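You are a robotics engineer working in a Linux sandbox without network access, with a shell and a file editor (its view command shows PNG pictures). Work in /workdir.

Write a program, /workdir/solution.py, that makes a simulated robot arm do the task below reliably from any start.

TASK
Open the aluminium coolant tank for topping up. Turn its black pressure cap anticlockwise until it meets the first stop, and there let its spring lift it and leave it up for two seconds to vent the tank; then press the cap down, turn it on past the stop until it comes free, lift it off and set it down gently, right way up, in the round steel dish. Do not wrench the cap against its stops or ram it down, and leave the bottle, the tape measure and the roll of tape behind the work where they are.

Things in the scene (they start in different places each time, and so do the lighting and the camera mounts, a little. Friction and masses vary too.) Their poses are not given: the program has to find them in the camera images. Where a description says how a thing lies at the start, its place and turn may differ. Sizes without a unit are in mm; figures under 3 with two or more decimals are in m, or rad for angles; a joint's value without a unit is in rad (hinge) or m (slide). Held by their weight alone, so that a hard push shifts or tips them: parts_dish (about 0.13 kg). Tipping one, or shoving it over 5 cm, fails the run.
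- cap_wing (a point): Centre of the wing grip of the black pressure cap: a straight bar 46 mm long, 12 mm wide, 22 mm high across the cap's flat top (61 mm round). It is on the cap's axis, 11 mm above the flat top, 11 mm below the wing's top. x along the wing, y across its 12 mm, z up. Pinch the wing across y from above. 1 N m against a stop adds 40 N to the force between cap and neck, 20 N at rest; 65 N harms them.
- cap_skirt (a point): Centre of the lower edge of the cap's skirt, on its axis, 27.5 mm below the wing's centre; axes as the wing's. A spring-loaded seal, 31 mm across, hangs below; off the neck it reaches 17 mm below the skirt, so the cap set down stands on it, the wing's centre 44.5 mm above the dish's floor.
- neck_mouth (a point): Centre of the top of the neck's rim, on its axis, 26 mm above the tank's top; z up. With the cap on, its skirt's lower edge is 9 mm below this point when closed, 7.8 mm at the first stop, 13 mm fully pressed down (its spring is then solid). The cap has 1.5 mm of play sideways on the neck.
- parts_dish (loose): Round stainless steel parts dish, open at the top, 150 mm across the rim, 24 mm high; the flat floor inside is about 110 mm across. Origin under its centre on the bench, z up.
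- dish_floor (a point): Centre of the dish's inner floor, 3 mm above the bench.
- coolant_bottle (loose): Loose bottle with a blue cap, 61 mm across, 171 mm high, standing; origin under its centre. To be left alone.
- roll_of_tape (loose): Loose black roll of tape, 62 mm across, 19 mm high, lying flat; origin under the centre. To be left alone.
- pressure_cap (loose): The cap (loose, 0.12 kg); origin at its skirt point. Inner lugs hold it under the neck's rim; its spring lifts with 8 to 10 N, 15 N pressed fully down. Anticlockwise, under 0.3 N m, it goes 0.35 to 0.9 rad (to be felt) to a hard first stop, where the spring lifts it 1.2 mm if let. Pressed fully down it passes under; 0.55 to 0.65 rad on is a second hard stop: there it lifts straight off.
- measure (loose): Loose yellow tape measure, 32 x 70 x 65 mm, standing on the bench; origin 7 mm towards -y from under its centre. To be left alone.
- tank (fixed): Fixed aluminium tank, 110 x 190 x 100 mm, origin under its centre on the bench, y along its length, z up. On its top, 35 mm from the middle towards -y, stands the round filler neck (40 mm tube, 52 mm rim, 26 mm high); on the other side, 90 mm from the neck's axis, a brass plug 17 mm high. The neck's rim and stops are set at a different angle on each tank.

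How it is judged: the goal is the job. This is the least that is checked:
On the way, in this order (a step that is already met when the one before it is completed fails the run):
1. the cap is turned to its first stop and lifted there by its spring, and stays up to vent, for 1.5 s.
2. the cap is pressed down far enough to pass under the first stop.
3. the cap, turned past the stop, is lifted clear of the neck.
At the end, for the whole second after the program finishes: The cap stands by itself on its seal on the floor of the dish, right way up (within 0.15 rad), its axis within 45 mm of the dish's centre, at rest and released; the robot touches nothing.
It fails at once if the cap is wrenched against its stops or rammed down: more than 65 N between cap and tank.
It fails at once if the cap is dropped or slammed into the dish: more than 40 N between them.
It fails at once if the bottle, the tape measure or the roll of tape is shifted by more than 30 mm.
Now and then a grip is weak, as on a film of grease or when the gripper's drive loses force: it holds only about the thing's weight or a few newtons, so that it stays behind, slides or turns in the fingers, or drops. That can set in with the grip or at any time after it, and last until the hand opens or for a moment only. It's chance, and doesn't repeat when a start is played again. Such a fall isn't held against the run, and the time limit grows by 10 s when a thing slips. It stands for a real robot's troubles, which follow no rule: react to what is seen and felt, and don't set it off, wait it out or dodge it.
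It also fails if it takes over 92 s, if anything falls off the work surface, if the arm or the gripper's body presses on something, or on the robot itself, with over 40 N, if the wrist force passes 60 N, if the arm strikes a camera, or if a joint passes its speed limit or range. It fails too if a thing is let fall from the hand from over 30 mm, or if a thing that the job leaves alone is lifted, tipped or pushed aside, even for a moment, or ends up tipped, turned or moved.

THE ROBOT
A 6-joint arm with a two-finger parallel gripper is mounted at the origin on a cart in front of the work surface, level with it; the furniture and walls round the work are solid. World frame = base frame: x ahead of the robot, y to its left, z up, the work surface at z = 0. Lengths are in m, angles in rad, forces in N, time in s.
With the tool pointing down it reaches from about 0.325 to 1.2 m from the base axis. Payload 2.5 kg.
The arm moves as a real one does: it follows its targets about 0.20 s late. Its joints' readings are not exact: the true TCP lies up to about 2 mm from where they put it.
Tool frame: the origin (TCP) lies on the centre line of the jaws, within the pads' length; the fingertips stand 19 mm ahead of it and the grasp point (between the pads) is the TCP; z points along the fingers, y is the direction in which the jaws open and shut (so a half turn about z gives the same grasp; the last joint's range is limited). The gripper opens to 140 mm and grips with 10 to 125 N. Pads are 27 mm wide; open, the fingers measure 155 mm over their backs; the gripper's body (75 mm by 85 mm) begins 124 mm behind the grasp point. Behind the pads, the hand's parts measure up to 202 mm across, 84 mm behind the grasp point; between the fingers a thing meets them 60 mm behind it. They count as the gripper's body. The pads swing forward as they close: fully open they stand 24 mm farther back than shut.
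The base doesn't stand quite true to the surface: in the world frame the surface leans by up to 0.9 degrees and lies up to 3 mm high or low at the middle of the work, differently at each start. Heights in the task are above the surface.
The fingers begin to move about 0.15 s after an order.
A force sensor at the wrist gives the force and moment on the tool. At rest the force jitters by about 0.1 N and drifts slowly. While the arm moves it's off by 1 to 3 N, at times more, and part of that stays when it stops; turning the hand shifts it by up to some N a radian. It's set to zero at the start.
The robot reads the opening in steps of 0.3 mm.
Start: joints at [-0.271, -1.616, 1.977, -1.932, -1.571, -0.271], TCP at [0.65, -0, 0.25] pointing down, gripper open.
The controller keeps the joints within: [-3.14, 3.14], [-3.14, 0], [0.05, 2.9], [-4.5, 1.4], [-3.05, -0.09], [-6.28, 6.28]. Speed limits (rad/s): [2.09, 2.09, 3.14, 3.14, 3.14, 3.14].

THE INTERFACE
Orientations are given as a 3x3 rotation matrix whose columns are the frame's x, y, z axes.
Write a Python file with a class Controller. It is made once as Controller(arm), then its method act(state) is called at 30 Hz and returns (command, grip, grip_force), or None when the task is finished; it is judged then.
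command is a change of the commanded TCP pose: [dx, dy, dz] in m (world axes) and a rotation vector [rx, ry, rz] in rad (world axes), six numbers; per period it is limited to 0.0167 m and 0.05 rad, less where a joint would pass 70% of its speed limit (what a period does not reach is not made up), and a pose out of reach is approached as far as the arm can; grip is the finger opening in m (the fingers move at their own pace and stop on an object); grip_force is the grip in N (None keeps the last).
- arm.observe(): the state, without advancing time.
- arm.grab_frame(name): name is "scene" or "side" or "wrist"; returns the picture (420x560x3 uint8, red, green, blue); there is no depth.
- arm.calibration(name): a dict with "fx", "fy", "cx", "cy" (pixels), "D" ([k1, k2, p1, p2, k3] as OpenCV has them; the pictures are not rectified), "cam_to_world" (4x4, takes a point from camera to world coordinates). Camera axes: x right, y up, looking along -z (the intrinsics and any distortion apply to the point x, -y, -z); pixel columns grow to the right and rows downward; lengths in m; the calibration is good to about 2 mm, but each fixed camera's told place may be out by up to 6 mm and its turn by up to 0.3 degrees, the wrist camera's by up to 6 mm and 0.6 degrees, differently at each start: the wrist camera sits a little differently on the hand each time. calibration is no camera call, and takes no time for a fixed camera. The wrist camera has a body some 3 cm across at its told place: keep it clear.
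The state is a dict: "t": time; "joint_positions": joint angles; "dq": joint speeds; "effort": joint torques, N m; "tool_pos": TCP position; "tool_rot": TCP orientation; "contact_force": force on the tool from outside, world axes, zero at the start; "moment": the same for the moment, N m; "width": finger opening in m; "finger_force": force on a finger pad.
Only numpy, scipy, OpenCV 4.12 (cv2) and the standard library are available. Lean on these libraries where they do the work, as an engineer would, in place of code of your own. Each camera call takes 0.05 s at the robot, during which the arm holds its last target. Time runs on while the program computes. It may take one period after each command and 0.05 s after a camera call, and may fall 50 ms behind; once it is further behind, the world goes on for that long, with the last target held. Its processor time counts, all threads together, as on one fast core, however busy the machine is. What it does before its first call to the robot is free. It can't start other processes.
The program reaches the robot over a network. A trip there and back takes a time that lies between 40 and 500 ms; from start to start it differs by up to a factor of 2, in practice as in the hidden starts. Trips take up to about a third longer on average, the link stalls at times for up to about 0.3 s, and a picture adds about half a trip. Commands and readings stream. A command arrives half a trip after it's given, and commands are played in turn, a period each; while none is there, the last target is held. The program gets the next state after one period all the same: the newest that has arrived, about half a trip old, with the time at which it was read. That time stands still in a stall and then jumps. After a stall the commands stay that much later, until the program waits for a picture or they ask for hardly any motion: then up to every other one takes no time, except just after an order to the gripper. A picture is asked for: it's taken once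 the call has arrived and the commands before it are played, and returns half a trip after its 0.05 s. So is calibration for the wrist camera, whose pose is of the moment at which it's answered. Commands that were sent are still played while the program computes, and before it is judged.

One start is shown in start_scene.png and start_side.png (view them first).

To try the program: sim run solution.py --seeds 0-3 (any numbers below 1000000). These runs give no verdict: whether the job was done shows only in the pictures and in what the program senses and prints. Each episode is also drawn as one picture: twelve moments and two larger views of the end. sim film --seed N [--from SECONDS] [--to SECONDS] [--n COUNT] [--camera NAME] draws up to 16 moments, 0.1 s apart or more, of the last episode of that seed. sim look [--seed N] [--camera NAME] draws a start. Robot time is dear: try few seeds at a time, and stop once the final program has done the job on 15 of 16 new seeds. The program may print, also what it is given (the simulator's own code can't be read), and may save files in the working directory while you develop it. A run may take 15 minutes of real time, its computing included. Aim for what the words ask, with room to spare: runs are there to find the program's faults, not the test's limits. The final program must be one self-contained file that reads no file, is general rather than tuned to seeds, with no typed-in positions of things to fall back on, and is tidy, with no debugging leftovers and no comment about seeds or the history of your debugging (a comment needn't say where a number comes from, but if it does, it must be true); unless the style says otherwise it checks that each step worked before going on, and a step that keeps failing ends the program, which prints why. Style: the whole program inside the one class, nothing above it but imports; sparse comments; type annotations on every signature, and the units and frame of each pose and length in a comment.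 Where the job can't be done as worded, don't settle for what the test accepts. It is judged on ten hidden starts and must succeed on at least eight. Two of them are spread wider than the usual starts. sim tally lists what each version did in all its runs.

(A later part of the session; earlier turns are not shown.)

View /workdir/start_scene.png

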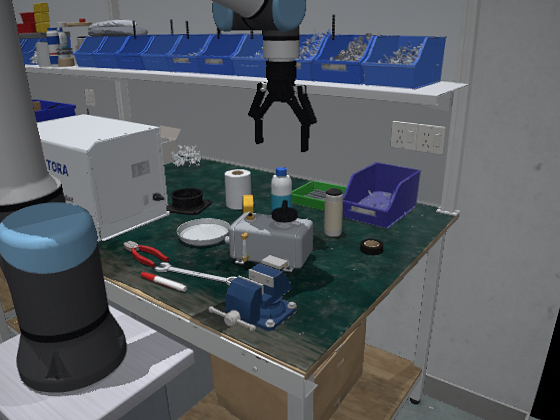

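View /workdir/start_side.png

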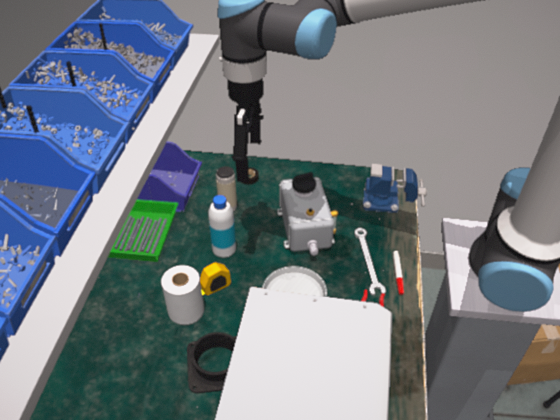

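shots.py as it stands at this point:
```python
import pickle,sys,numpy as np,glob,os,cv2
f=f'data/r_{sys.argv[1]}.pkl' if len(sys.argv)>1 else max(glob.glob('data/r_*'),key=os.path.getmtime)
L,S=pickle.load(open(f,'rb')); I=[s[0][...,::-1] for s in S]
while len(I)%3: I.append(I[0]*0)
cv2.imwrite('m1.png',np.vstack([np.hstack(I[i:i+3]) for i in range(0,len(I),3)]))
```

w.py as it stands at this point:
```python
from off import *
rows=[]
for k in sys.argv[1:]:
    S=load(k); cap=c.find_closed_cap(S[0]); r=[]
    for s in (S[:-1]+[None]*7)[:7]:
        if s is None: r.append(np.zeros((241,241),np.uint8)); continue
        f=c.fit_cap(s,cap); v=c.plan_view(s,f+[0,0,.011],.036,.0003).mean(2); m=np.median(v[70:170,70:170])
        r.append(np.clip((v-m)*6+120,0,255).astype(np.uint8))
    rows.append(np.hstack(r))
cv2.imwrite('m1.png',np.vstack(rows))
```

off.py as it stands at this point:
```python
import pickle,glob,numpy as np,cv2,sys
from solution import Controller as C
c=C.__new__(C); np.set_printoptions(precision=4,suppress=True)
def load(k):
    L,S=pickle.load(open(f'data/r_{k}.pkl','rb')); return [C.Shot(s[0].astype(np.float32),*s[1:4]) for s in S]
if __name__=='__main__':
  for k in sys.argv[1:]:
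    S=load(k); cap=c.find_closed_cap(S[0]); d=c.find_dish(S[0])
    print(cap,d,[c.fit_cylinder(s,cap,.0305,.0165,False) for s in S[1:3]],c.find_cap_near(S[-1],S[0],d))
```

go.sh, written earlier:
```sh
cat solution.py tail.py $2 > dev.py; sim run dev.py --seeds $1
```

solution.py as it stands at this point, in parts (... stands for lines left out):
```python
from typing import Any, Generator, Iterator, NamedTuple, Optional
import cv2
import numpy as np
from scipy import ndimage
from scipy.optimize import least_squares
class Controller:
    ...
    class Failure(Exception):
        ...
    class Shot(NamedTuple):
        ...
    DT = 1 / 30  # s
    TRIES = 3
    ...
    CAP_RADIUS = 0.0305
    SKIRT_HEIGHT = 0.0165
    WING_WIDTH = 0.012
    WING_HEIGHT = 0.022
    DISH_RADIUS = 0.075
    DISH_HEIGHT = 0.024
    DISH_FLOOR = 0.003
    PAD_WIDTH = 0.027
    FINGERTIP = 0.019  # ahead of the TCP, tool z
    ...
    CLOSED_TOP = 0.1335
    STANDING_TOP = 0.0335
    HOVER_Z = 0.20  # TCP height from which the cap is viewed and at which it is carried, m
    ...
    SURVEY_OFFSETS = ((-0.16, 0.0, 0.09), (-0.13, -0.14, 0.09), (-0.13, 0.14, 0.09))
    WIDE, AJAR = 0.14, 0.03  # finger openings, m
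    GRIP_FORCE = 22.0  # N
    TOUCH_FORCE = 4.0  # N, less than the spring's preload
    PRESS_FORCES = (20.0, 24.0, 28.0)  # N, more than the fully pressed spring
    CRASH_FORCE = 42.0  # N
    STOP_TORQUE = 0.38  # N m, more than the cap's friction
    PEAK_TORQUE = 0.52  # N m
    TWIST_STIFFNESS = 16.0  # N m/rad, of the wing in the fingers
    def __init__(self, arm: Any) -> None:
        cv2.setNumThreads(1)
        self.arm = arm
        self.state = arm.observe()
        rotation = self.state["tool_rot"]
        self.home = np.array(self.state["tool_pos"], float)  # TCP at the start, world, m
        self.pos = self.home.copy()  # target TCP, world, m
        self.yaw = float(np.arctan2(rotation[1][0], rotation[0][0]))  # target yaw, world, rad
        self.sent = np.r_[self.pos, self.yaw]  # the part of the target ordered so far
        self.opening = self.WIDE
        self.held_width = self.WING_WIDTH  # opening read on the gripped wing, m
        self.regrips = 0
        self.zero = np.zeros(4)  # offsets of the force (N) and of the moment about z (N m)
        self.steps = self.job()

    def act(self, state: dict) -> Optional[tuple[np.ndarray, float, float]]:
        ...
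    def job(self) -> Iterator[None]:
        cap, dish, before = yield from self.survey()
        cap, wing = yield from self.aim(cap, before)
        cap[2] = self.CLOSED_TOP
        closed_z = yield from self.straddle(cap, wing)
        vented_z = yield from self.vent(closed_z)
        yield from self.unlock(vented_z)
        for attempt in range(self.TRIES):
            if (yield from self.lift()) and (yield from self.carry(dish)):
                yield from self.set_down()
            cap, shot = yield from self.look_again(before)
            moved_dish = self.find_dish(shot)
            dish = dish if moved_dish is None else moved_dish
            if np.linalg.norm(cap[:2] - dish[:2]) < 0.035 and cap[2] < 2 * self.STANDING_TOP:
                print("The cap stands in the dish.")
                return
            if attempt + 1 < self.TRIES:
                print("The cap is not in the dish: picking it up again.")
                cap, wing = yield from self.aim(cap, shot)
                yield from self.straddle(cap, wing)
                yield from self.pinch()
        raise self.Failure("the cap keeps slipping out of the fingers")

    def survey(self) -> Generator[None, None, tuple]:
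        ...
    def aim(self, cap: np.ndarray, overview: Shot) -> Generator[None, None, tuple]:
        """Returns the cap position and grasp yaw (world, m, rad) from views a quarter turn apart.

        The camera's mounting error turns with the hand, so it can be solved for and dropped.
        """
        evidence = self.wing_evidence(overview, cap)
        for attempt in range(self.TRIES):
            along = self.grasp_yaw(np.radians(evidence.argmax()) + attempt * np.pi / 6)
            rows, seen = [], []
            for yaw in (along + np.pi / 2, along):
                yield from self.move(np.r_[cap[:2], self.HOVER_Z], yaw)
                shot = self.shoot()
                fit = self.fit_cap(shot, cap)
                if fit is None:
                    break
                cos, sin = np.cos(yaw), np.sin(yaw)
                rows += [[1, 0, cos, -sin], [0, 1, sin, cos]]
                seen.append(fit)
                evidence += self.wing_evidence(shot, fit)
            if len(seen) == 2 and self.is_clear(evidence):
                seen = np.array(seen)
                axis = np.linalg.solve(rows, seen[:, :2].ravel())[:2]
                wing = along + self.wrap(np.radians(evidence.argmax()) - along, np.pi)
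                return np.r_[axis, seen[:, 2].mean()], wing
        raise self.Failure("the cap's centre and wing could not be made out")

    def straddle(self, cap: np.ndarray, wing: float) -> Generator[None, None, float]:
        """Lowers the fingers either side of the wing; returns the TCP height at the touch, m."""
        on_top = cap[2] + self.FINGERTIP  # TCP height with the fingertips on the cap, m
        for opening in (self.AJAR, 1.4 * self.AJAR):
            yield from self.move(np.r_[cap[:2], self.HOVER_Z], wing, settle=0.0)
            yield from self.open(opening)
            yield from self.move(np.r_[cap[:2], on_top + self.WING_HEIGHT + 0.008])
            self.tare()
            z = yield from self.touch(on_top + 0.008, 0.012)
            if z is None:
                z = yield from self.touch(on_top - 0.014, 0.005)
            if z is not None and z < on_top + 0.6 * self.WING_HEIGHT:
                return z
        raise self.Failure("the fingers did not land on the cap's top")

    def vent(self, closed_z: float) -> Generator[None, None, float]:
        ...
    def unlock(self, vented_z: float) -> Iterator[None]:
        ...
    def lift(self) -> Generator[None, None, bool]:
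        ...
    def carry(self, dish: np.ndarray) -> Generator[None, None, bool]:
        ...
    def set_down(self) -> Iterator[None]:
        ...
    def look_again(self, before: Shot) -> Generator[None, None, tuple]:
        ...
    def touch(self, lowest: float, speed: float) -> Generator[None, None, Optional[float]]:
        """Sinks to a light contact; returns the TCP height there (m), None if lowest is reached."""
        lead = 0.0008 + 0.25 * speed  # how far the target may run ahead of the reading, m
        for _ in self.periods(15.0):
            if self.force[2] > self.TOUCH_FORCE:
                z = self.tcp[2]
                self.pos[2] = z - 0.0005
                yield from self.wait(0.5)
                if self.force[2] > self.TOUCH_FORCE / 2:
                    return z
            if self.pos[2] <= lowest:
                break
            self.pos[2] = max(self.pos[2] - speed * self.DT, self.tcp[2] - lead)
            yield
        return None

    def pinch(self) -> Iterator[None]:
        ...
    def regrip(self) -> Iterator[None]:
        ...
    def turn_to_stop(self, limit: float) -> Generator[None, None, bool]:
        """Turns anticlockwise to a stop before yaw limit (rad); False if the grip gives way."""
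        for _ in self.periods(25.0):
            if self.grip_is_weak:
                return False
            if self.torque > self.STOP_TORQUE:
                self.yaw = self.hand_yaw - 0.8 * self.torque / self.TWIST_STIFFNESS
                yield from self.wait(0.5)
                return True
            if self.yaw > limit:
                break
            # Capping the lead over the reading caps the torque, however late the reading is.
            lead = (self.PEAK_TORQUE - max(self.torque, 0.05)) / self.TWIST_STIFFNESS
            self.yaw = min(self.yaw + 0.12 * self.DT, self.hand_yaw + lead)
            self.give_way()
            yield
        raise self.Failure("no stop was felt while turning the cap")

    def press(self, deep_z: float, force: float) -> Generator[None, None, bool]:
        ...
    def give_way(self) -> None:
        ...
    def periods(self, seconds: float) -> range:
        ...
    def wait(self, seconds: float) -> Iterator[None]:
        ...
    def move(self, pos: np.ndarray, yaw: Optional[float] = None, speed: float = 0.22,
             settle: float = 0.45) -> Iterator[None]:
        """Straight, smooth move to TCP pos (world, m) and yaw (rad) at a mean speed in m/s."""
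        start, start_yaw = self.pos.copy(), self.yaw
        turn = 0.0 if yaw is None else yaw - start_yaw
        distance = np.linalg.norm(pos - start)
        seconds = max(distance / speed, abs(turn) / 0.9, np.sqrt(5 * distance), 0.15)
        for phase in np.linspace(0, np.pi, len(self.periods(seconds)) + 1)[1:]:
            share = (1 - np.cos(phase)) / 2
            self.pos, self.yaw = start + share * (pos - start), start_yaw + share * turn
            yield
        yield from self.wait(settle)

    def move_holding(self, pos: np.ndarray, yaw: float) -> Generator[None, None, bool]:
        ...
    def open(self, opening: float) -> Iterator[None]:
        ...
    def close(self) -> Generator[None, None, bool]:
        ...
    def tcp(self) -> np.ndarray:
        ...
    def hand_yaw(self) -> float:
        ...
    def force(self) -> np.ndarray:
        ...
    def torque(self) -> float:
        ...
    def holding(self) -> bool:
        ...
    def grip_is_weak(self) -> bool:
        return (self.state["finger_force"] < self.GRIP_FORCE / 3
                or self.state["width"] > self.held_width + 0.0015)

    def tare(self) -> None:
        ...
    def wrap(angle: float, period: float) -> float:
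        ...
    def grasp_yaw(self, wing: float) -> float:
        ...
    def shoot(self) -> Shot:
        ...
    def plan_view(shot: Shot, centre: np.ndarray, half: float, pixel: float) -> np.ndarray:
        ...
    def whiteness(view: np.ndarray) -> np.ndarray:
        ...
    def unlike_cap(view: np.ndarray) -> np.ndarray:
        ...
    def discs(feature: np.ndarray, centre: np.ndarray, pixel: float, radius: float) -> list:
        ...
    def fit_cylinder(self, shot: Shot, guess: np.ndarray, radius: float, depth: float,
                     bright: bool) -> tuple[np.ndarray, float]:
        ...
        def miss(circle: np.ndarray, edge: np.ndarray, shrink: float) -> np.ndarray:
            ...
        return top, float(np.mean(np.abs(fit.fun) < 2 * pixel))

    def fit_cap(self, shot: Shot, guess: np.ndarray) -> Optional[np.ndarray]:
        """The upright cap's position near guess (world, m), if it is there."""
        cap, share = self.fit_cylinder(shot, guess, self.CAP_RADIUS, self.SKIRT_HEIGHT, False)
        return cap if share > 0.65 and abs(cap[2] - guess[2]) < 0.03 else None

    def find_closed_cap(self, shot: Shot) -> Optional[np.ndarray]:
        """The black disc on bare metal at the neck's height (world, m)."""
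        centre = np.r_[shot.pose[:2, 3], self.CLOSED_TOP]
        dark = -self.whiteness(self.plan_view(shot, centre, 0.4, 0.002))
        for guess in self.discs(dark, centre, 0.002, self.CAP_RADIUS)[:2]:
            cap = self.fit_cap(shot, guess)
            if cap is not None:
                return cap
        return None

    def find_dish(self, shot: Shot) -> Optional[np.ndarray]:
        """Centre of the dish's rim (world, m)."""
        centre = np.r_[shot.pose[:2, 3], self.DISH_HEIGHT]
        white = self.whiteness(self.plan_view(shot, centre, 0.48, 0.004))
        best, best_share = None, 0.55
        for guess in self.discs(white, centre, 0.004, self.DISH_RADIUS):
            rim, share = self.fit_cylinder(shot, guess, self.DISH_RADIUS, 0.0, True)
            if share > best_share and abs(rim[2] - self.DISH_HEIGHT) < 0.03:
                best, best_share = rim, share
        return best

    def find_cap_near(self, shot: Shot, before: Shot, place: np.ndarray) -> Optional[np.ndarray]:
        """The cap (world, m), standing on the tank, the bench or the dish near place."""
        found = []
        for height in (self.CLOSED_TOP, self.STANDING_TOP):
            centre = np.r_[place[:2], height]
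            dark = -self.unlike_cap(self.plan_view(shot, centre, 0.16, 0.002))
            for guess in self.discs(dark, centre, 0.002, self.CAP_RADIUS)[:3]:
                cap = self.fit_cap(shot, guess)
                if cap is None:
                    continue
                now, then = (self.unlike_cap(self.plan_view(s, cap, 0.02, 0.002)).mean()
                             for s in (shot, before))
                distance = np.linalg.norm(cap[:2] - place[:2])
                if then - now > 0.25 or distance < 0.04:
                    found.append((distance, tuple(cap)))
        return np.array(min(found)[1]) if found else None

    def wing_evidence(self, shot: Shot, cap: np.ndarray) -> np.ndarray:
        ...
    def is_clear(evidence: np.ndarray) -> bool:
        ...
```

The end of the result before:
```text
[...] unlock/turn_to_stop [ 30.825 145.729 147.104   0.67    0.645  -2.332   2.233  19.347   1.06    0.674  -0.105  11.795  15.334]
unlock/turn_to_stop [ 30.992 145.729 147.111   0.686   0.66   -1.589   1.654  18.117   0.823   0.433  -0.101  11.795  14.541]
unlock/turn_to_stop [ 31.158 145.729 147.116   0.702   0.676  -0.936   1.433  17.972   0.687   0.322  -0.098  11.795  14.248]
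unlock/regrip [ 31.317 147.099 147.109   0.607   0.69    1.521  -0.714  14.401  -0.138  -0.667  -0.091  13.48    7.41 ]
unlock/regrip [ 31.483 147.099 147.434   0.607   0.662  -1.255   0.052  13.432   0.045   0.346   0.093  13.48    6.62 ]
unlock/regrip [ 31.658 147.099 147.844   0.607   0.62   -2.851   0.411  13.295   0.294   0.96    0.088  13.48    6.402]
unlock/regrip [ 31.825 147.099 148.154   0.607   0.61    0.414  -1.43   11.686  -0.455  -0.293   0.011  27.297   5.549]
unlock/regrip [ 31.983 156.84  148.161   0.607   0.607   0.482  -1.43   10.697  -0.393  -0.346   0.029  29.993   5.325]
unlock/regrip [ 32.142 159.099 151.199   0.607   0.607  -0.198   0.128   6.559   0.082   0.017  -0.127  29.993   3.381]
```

```bash
cd /workdir; python3 - <<'E'
s=open('solution.py').read()
def rep(a,b):
    global s
    assert s.count(a)==1,a
    s=s.replace(a,b)
rep('self.state["finger_force"] < self.GRIP_FORCE / 3','self.state["finger_force"] < 0.9 * self.GRIP_FORCE')
rep('''            if np.linalg.norm(cap[:2] - dish[:2]) < 0.035 and cap[2] < 2 * self.STANDING_TOP:
                print("The cap stands in the dish.")''','''            off_centre = np.linalg.norm(cap[:2] - dish[:2])  # m
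            if off_centre < 0.035 and cap[2] < 2 * self.STANDING_TOP:
                print(f"The cap stands in the dish, {1000 * off_centre:.0f} mm from its centre.")''')
rep('''        yield from self.unlock(vented_z)
''','''        print(f"Vented: the spring lifted the cap by {1000 * (vented_z - closed_z):.1f} mm.")
        yield from self.unlock(vented_z)
''')
open('solution.py','w').write(s)
E
cat > i3.py <<'E'

_B2=Controller
class Controller(_B2):
    first=True
    def carry(s,dish):
        if s.first: s.first=False; dish=dish+[0,-.15,0]
        return (yield from super().carry(dish))
E
sh go.sh 3 i3.py; python3 shots.py 62792408; cat solution.py | awk 'length>100'
```

View /workdir/m1.png

```text
seed 3: ran (81.78 s, 0.48 s of it while the program computed)
  peaks (forces smoothed over 0.04 s; joint_speed as a share of its limit): {'wrist_N': 24.29, 'joint_speed': 0.57}
  printed:
    Vented: the spring lifted the cap by 1.1 mm.
    The cap is not in the dish: picking it up again.
    The cap stands in the dish, 5 mm from its centre.
    62792408 cap [ 559.3 -202.7  125.5] 0.89; dish [541.8 235.2  28.4] 1.00; wing 20 8.9; cap [ 558.5 -200.4  129.6] 0.97; wing 20 2.9; cap [ 557.1 -200.1  129.3] 0.92; wing 21 0.5; touch 148.13; turned 0.472 z 149.48; touch 149.24; turned 0.592 z 144.83; touch 50.04; cap [542.3  82.5  51.6] 0.81; cap [542.3  82.5  51.4] 0.84; wing 0 5.6; dish [542.1 235.1  28.5] 1.00; wing 0 5.6; cap [541.9  84.4  36.1] 0.97; wing 0 2.2; cap [542.2  84.6  35.4] 1.00; wing 0 0.4; touch 49.16; touch 53.63; cap [537.8 237.7  30. ] 0.93; cap [537.8 237.6  30. ] 0.92; wing 0 10.9; dish [542.2 235.   28.7] 1.00
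    straddle@7 Fz -1..9 Fxy 4 T 0.02 | vent@14 Fz -0..11 Fxy 6 T 0.51 | unlock@28 Fz -0..23 Fxy 8 T 0.50 | lift@40 Fz -3..12 Fxy 5 T 0.05 | carry@43 Fz -4..0 Fxy 3 T 0.01 | set_down@45 Fz -3..8 Fxy 3 T 0.01 | look_again@50 Fz -0..4 Fxy 3 T 0.02 | ff 25.0 w 10.8..10.8
seed 3 drawn, picture: /workdir/pics/film_19_3.png
1 run
        """Presses until force (N) is met below TCP height deep_z (m); False if the grip gives way."""
        return self.yaw + self.wrap(np.arctan2(rotation[1][0], rotation[0][0]) - self.yaw, 2 * np.pi)
        """The level square centre +- half (world, m), pixel m each; columns along x, rows along y."""
        return np.maximum(np.log(view.max(axis=2) + 10), 3.9 + 4 * (green - red) / (green + red + 10))
```

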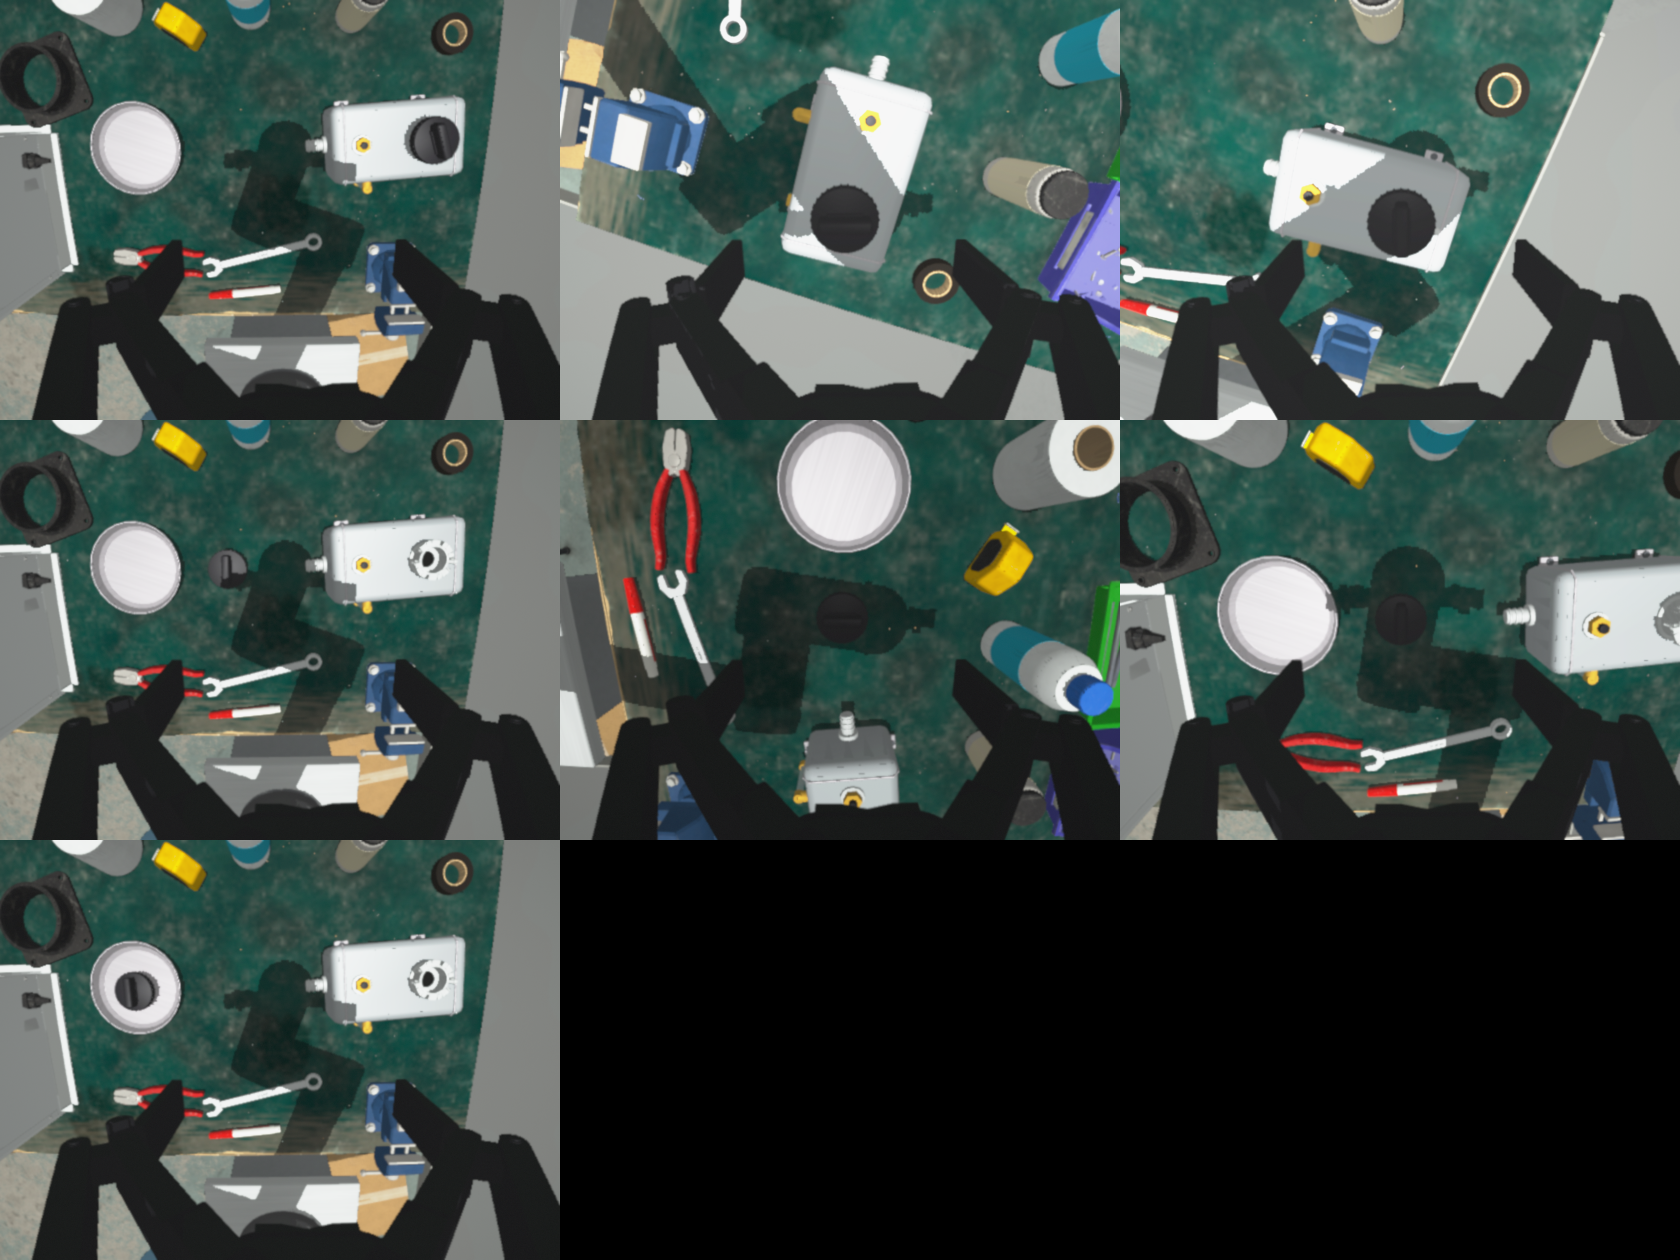

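```bash
cd /workdir; python3 - <<'E'
s=open('solution.py').read()
def rep(a,b):
    global s
    assert s.count(a)==1,a
    s=s.replace(a,b)
rep("abs(turn) / 0.9","abs(turn) / 0.8")
rep('(m); False if the grip gives way."""\n        for _ in self.periods(10','(m); False on a weak grip."""\n        for _ in self.periods(10')
rep('(rad); False if the grip gives way.','(rad); False on a weak grip.')
rep("        return self.yaw + self.wrap(np.arctan2(rotation[1][0], rotation[0][0]) - self.yaw, 2 * np.pi)","        yaw = np.arctan2(rotation[1][0], rotation[0][0])\n        return self.yaw + self.wrap(yaw - self.yaw, 2 * np.pi)")
rep("The level square centre +- half (world, m), pixel m each; columns along x, rows along y.","Top view of the square centre +- half (world, m) at pixel m; columns x, rows y.")
rep("        return np.maximum(np.log(view.max(axis=2) + 10), 3.9 + 4 * (green - red) / (green + red + 10))","        greenness = (green - red) / (green + red + 10)\n        return np.maximum(np.log(view.max(axis=2) + 10), 3.9 + 4 * greenness)")
rep("        self.sent = np.r_[self.pos, self.yaw]  # the part of the target ordered so far","        self.sent = np.r_[self.pos, self.yaw]  # target as ordered so far, world, m and rad")
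rep("        self.opening = self.WIDE\n        self.held","        self.opening = self.WIDE  # m\n        self.held")
rep('''        """Lowers the fingers either side of the wing; returns the TCP height at the touch, m."""''','''        """Lowers the fingers either side of the wing until their tips touch the cap's top.

        Takes the cap position and grasp yaw (world, m, rad); returns the TCP height there, m.
        """''')
rep('''        """Sinks to a light contact; returns the TCP height there (m), None if lowest is reached."""''','''        """Sinks at speed (m/s) to a light contact; returns its TCP height (m), None at lowest."""''')
rep('''        """Centre of the dish's rim (world, m)."""''','''        """Centre of the dish's rim (world, m), if it is in view."""''')
rep('''        """The cap (world, m), standing on the tank, the bench or the dish near place."""''','''        """The cap standing near place (world, m), not counting round things that were there."""''')
open('solution.py','w').write(s)
E
awk 'length>100' solution.py; sim run solution.py --seeds 100-107
```

```text
seed 100: ran (52.52 s, 0.28 s of it while the program computed)
  peaks (forces smoothed over 0.04 s; joint_speed as a share of its limit): {'wrist_N': 24.2, 'joint_speed': 0.39}
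  printed:
    Vented: the spring lifted the cap by 1.2 mm.
    The cap stands in the dish, 4 mm from its centre.
seed 101: ran (53.82 s, 0.33 s of it while the program computed)
  peaks (forces smoothed over 0.04 s; joint_speed as a share of its limit): {'wrist_N': 26.16, 'joint_speed': 0.53}
  printed:
    Vented: the spring lifted the cap by 1.1 mm.
    The cap stands in the dish, 6 mm from its centre.
seed 102: ran (55.81 s, 0.28 s of it while the program computed)
  peaks (forces smoothed over 0.04 s; joint_speed as a share of its limit): {'wrist_N': 25.24, 'joint_speed': 0.39}
  printed:
    Vented: the spring lifted the cap by 1.2 mm.
    The cap stands in the dish, 8 mm from its centre.
seed 103: ran (54.75 s, 0.28 s of it while the program computed)
  peaks (forces smoothed over 0.04 s; joint_speed as a share of its limit): {'wrist_N': 24.54, 'joint_speed': 0.47}
  printed:
    Vented: the spring lifted the cap by 1.1 mm.
    The cap stands in the dish, 7 mm from its centre.
seed 104: ran (54.18 s, 0.23 s of it while the program computed)
  peaks (forces smoothed over 0.04 s; joint_speed as a share of its limit): {'wrist_N': 24.53, 'joint_speed': 0.39}
  printed:
    Vented: the spring lifted the cap by 1.2 mm.
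    The cap stands in the dish, 3 mm from its centre.
seed 105: ran (50.98 s, 0.3 s of it while the program computed)
  peaks (forces smoothed over 0.04 s; joint_speed as a share of its limit): {'wrist_N': 23.95, 'joint_speed': 0.39}
  printed:
    Vented: the spring lifted the cap by 1.7 mm.
    The cap stands in the dish, 8 mm from its centre.
seed 106: ran (53.9 s, 0.26 s of it while the program computed)
  peaks (forces smoothed over 0.04 s; joint_speed as a share of its limit): {'wrist_N': 23.96, 'joint_speed': 0.52}
  printed:
    Vented: the spring lifted the cap by 1.2 mm.
    The cap stands in the dish, 6 mm from its centre.
seed 107: ran (56.21 s, 0.3 s of it while the program computed)
  peaks (forces smoothed over 0.04 s; joint_speed as a share of its limit): {'wrist_N': 23.63, 'joint_speed': 0.39}
  printed:
    Vented: the spring lifted the cap by 1.2 mm.
    The cap stands in the dish, 8 mm from its centre.
seed 100 drawn, picture: /workdir/pics/film_27_100.png
seed 101 drawn, picture: /workdir/pics/film_27_101.png
seed 102 drawn, picture: /workdir/pics/film_27_102.png
seed 103 drawn, picture: /workdir/pics/film_27_103.png
seed 104 drawn, picture: /workdir/pics/film_27_104.png
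seed 105 drawn, picture: /workdir/pics/film_27_105.png
seed 106 drawn, picture: /workdir/pics/film_27_106.png
seed 107 drawn, picture: /workdir/pics/film_27_107.png
8 run
```

```bash
cd /workdir; sim run solution.py --seeds 108-115 | grep -v drawn; python3 - <<'E'
import cv2,glob,numpy as np
I=[cv2.resize(cv2.imread(sorted(glob.glob(f'pics/film_*_{s}.png'))[-1])[675:,:600],(480,360)) for s in range(100,116)]
cv2.imwrite('m0.png',np.vstack([np.hstack(I[i:i+4]) for i in range(0,16,4)]))
E
```

View /workdir/m0.png

```text
seed 108: ran (54.83 s, 0.28 s of it while the program computed)
  peaks (forces smoothed over 0.04 s; joint_speed as a share of its limit): {'wrist_N': 24.24, 'joint_speed': 0.39}
  printed:
    Vented: the spring lifted the cap by 1.2 mm.
    The cap stands in the dish, 6 mm from its centre.
seed 109: ran (13.79 s, 0.13 s of it while the program computed)
  peaks (forces smoothed over 0.04 s; joint_speed as a share of its limit): {'wrist_N': 1.28, 'joint_speed': 0.47}
  printed:
    Giving up: the cap's centre and wing could not be made out
seed 110: ran (53.48 s, 0.26 s of it while the program computed)
  peaks (forces smoothed over 0.04 s; joint_speed as a share of its limit): {'wrist_N': 24.2, 'joint_speed': 0.49}
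  printed:
    Vented: the spring lifted the cap by 1.1 mm.
    The cap stands in the dish, 5 mm from its centre.
seed 111: ran (53.68 s, 0.28 s of it while the program computed)
  peaks (forces smoothed over 0.04 s; joint_speed as a share of its limit): {'wrist_N': 23.54, 'joint_speed': 0.39}
  printed:
    Vented: the spring lifted the cap by 1.2 mm.
    The cap stands in the dish, 7 mm from its centre.
seed 112: ran (56.27 s, 0.28 s of it while the program computed)
  peaks (forces smoothed over 0.04 s; joint_speed as a share of its limit): {'wrist_N': 24.12, 'joint_speed': 0.39}
  printed:
    Vented: the spring lifted the cap by 1.3 mm.
    The cap stands in the dish, 12 mm from its centre.
seed 113: ran (55.28 s, 0.28 s of it while the program computed)
  peaks (forces smoothed over 0.04 s; joint_speed as a share of its limit): {'wrist_N': 23.62, 'joint_speed': 0.39}
  printed:
    Vented: the spring lifted the cap by 1.2 mm.
    The cap stands in the dish, 12 mm from its centre.
seed 114: ran (52.76 s, 0.28 s of it while the program computed)
  peaks (forces smoothed over 0.04 s; joint_speed as a share of its limit): {'wrist_N': 23.97, 'joint_speed': 0.47}
  printed:
    Vented: the spring lifted the cap by 1.1 mm.
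    The cap stands in the dish, 1 mm from its centre.
seed 115: ran (56.48 s, 0.24 s of it while the program computed)
  peaks (forces smoothed over 0.04 s; joint_speed as a share of its limit): {'wrist_N': 24.21, 'joint_speed': 0.49}
  printed:
    Vented: the spring lifted the cap by 1.2 mm.
    The cap stands in the dish, 7 mm from its centre.
8 run
```

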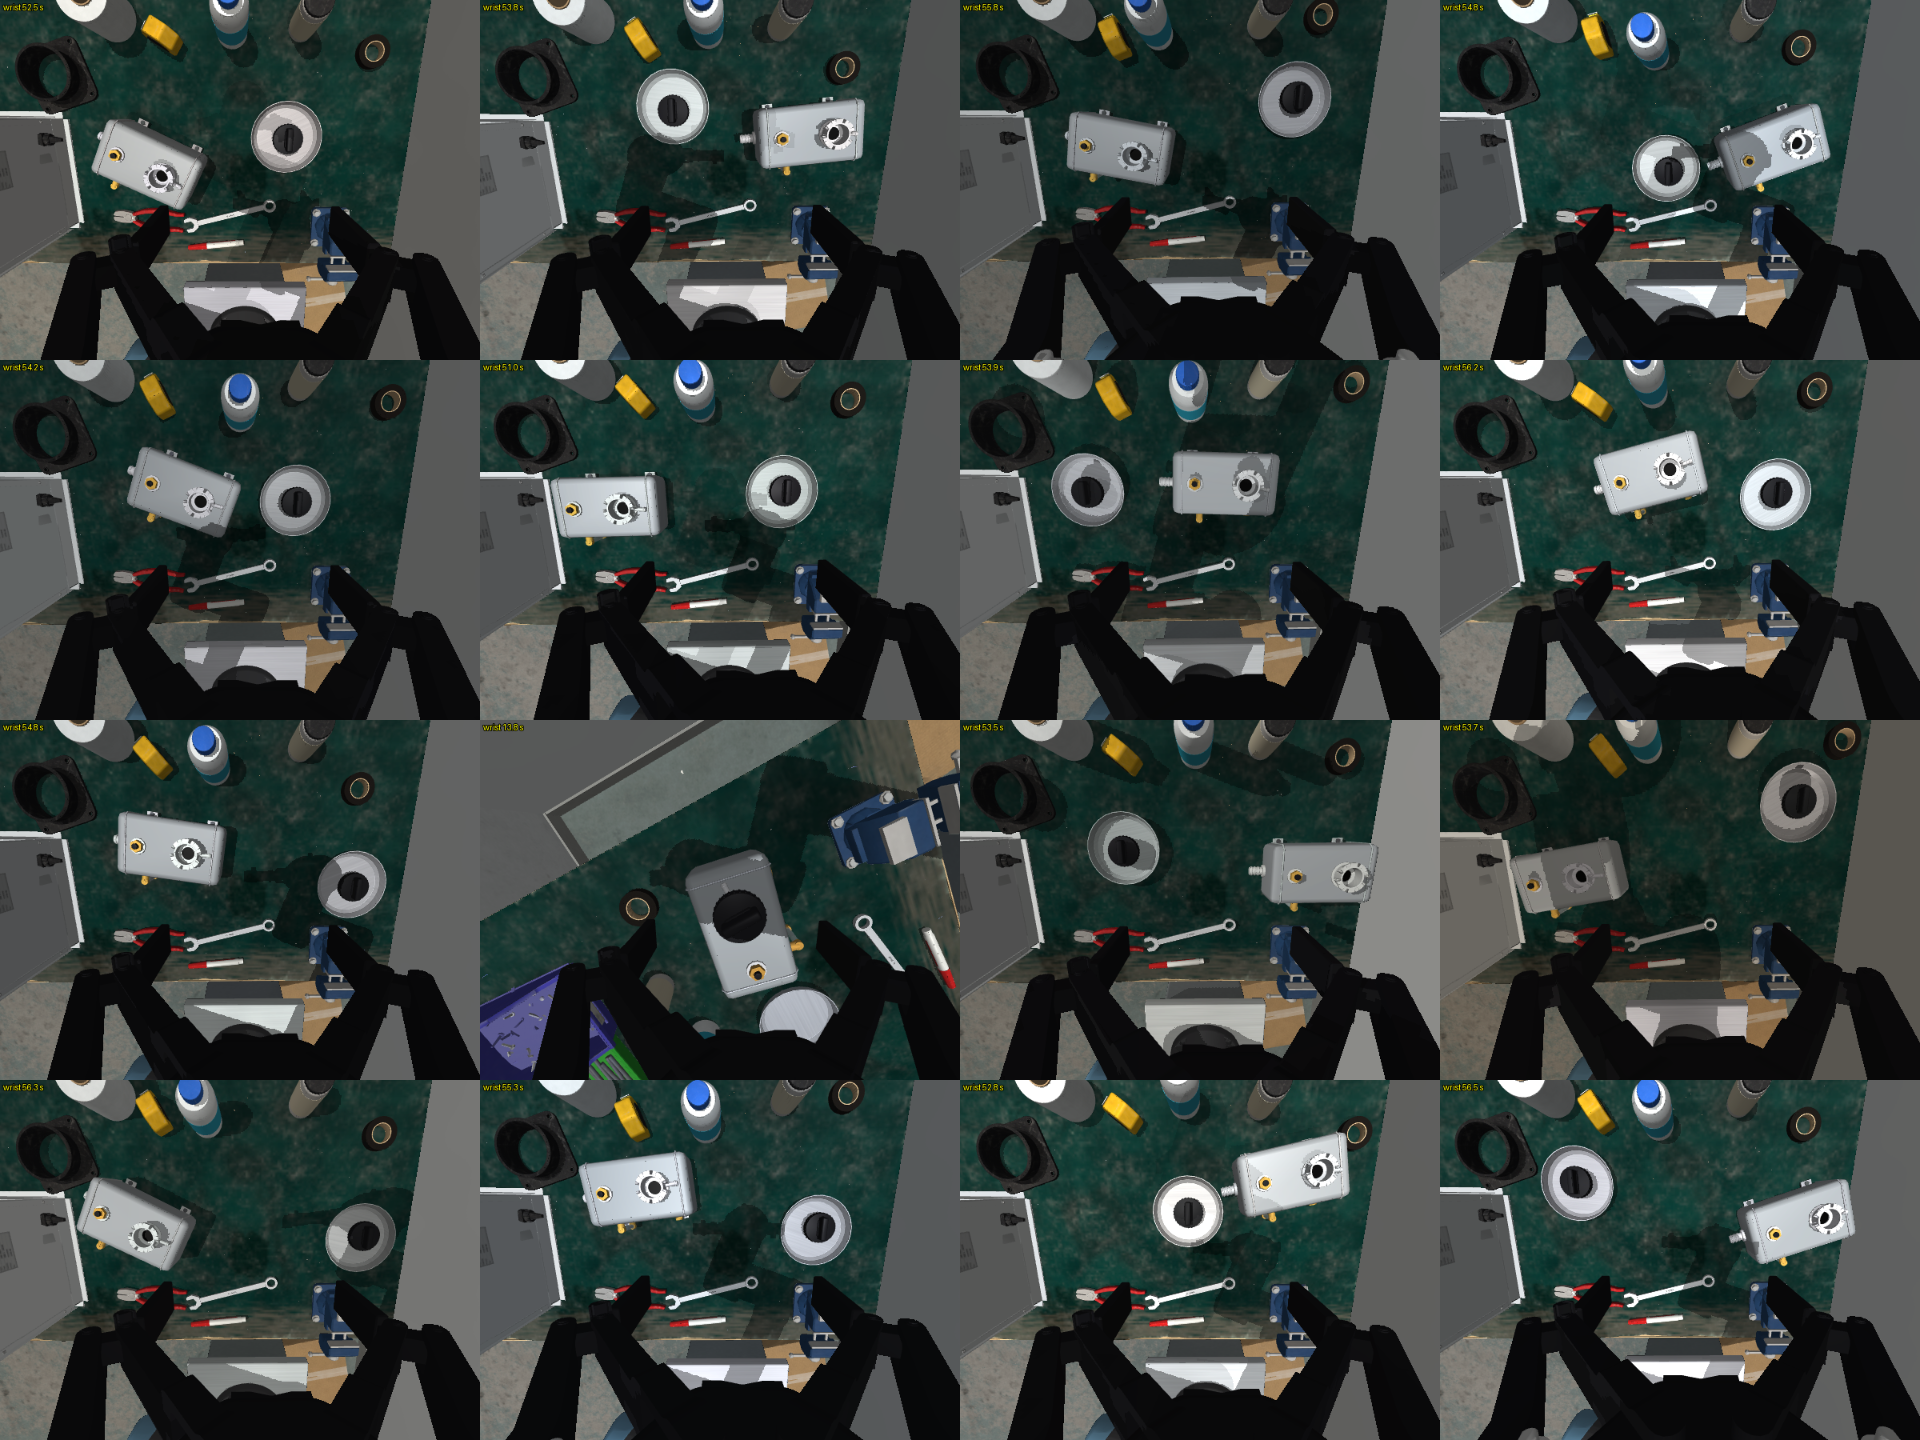

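```bash
cd /workdir; cp solution.py v1.py; sh go.sh 109; k=$(ls -t data/r_* | head -1 | tr -dc 0-9); echo $k; python3 w.py $k
```

View /workdir/m1.png

```text
seed 109: ran (13.78 s, 0.12 s of it while the program computed)
  peaks (forces smoothed over 0.04 s; joint_speed as a share of its limit): {'wrist_N': 1.28, 'joint_speed': 0.47}
  printed:
    Giving up: the cap's centre and wing could not be made out
    59124844 cap [ 549.7 -217.2  135.5] 0.87; dish [551.7  59.6  29.5] 1.00; wing 3 9.9; cap [ 544.7 -212.2  136.3] 0.93; wing 3 5.4
seed 109 drawn, picture: /workdir/pics/film_36_109.png
1 run
59124844
Traceback (most recent call last):
  File "/workdir/w.py", line 7, in <module>
    f=c.fit_cap(s,cap); v=c.plan_view(s,f+[0,0,.011],.036,.0003).mean(2); m=np.median(v[70:170,70:170])
                                        ~^~~~~~~~~~~
TypeError: unsupported operand type(s) for +: 'NoneType' and 'list'
```

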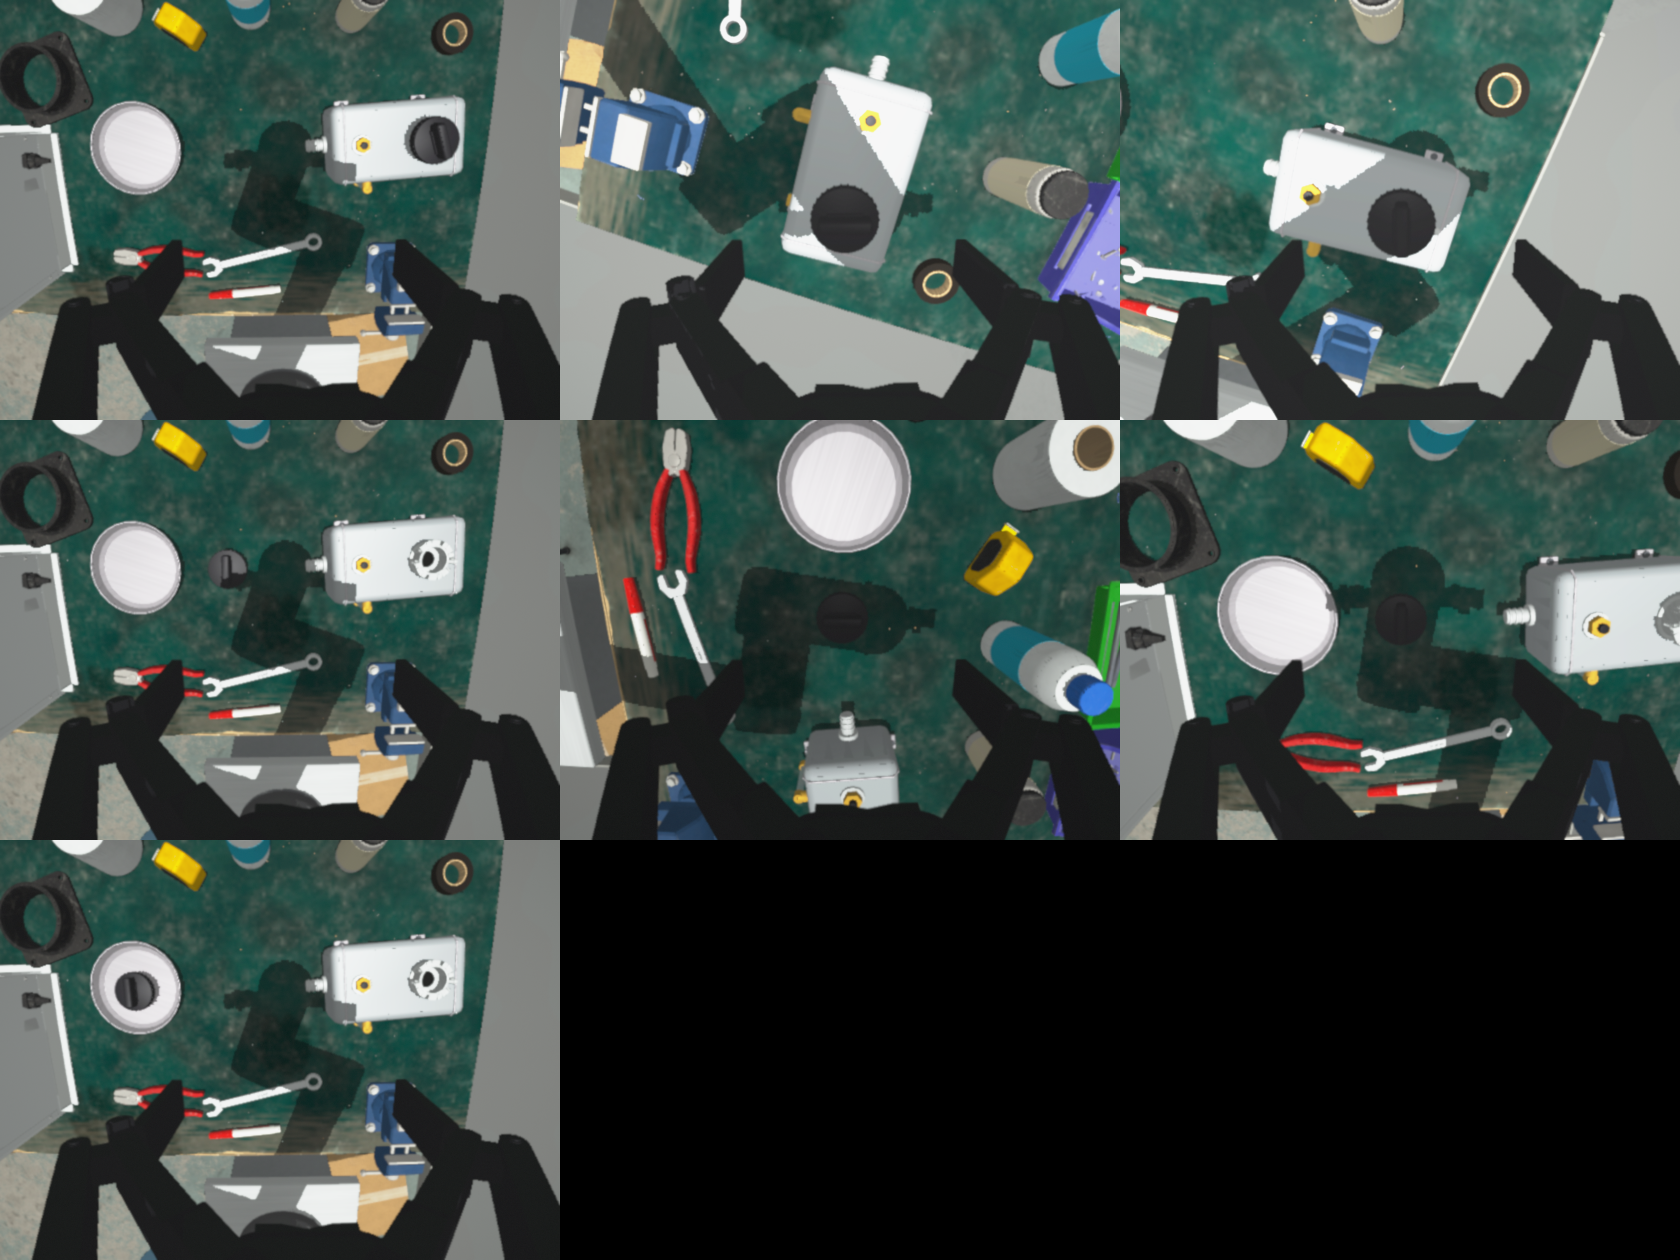

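```bash
cd /workdir; cat > w3.py <<'E'
from off import *
S=load(59124844); cap=c.find_closed_cap(S[0]); R=[[],[]]
for s in S:
    print(c.fit_cylinder(s,cap,.0305,.0165,False))
    v=c.plan_view(s,cap,.05,.00033); R[0].append(v[...,::-1].astype(np.uint8)); R[1].append(cv2.cvtColor(np.exp(c.unlike_cap(v)).clip(0,255).astype(np.uint8),cv2.COLOR_GRAY2BGR))
cv2.imwrite('m1.png',np.vstack([np.hstack(r) for r in R]))
E
python3 w3.py
```

View /workdir/m1.png

```text
(array([ 0.5498, -0.2169,  0.1359]), 0.9)
(array([ 0.55  , -0.1976,  0.1848]), 0.2916666666666667)
(array([ 0.5455, -0.2041,  0.1823]), 0.2)
(array([ 0.5447, -0.2122,  0.1363]), 0.925)
(array([ 0.5505, -0.2252,  0.1578]), 0.26666666666666666)
```

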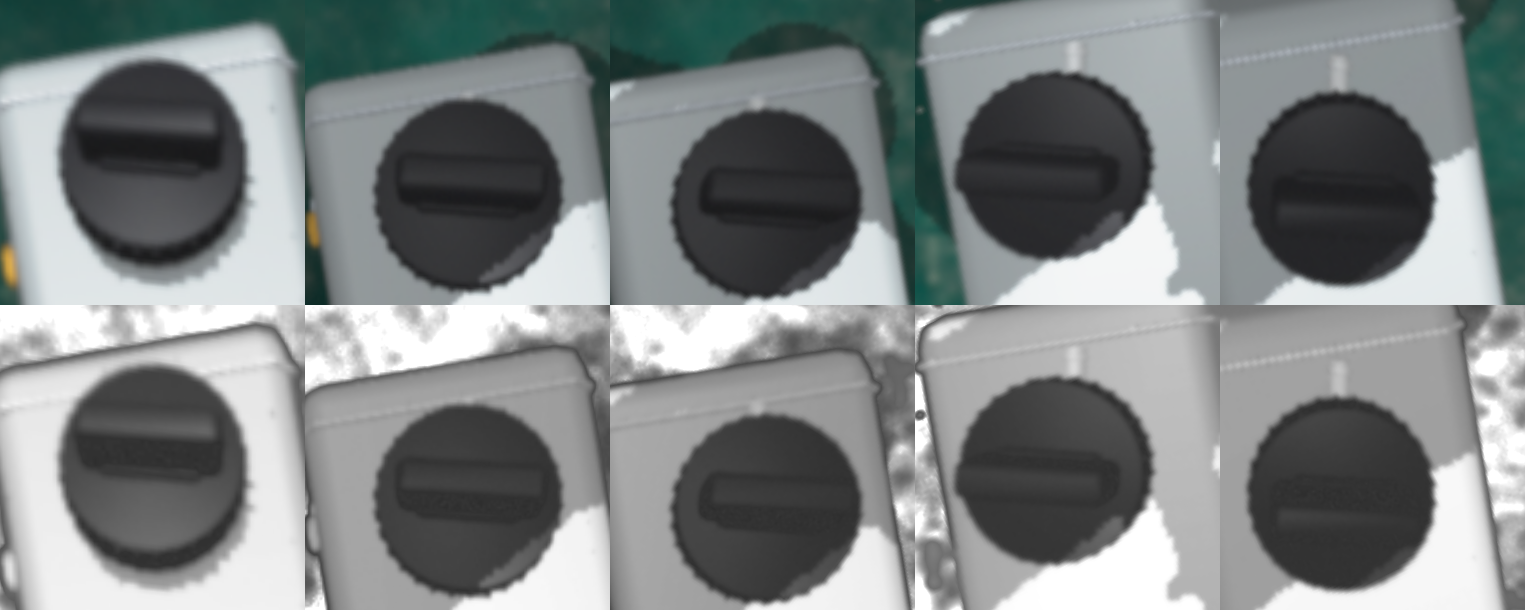

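```bash
cd /workdir; python3 - <<'E'
s=open('solution.py').read()
def rep(a,b):
    global s
    assert s.count(a)==1,a
    s=s.replace(a,b)
rep('''                fit = self.fit_cap(shot, cap)
                if fit is None:
                    break
''','''                fit = next(self.caps_around(shot, cap, 0.08), None)
                if fit is None:
                    break
''')
rep('''    def find_closed_cap(''','''    def caps_around(self, shot: Shot, centre: np.ndarray, half: float) -> Iterator[np.ndarray]:
        """Positions of cap-like discs in the square centre +- half (world, m), best first."""
        dark = -self.unlike_cap(self.plan_view(shot, centre, half, 0.002))
        for guess in self.discs(dark, centre, 0.002, self.CAP_RADIUS)[:3]:
            cap = self.fit_cap(shot, guess)
            if cap is not None:
                yield cap

    def find_closed_cap(''')
rep('''            centre = np.r_[place[:2], height]
            dark = -self.unlike_cap(self.plan_view(shot, centre, 0.16, 0.002))
            for guess in self.discs(dark, centre, 0.002, self.CAP_RADIUS)[:3]:
                cap = self.fit_cap(shot, guess)
                if cap is None:
                    continue
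''','''            for cap in self.caps_around(shot, np.r_[place[:2], height], 0.16):
''')
open('solution.py','w').write(s)
E
cat > st.py <<'E'
from off import *
import glob,time
rng=np.random.default_rng(0); n=bad=0; worst=0; mins=1
for f in glob.glob('data/r_*'):
    k=f[7:-4]
    if k=='68524392': continue
    L,raw=pickle.load(open(f,'rb')); S=load(k); cap=c.find_closed_cap(S[0])
    for s,r in zip(S,raw):
        if not r[4].startswith('aim'): continue
        g=cap if not any(x[4].startswith('look') for x in raw[:[id(x) for x in raw].index(id(r))]) or k!='62792408' else np.array([.542,.083,.045])
        ref=next(c.caps_around(s,g,.08))
        for i in range(15):
            a=rng.uniform(0,6.3); fit=next(c.caps_around(s,g+np.r_[.025*np.cos(a),.025*np.sin(a),rng.uniform(-.012,.012)],.08),None); n+=1
            if fit is None: bad+=1; print(k,'miss')
            else: worst=max(worst,np.linalg.norm((fit-ref)[:2]))
print(n,bad,worst)
# survey robustness to exposure, tint and noise
n=bad=0
for f in glob.glob('data/r_*'):
    k=f[7:-4]
    if k=='68524392': continue
    s=load(k)[0]; cap=c.find_closed_cap(s); d=c.find_dish(s)
    for gain in (.45,.7,1.3):
        im=np.clip(s.image*gain*rng.uniform(.9,1.1,3)+rng.normal(0,1.5,s.image.shape),0,255).astype(np.float32); t=s._replace(image=im)
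        a,b=c.find_closed_cap(t),c.find_dish(t); n+=1
        if a is None or b is None or np.linalg.norm(a-cap)>.012 or np.linalg.norm(b-d)>.012: bad+=1; print(k,gain,a,cap,b,d)
print(n,bad)
E
python3 st.py
```

```text
390 0 0.0002023116513339957
62792408 0.45 None [ 0.5593 -0.2027  0.1255] [0.5418 0.2353 0.0282] [0.5418 0.2352 0.0284]
30 1
```

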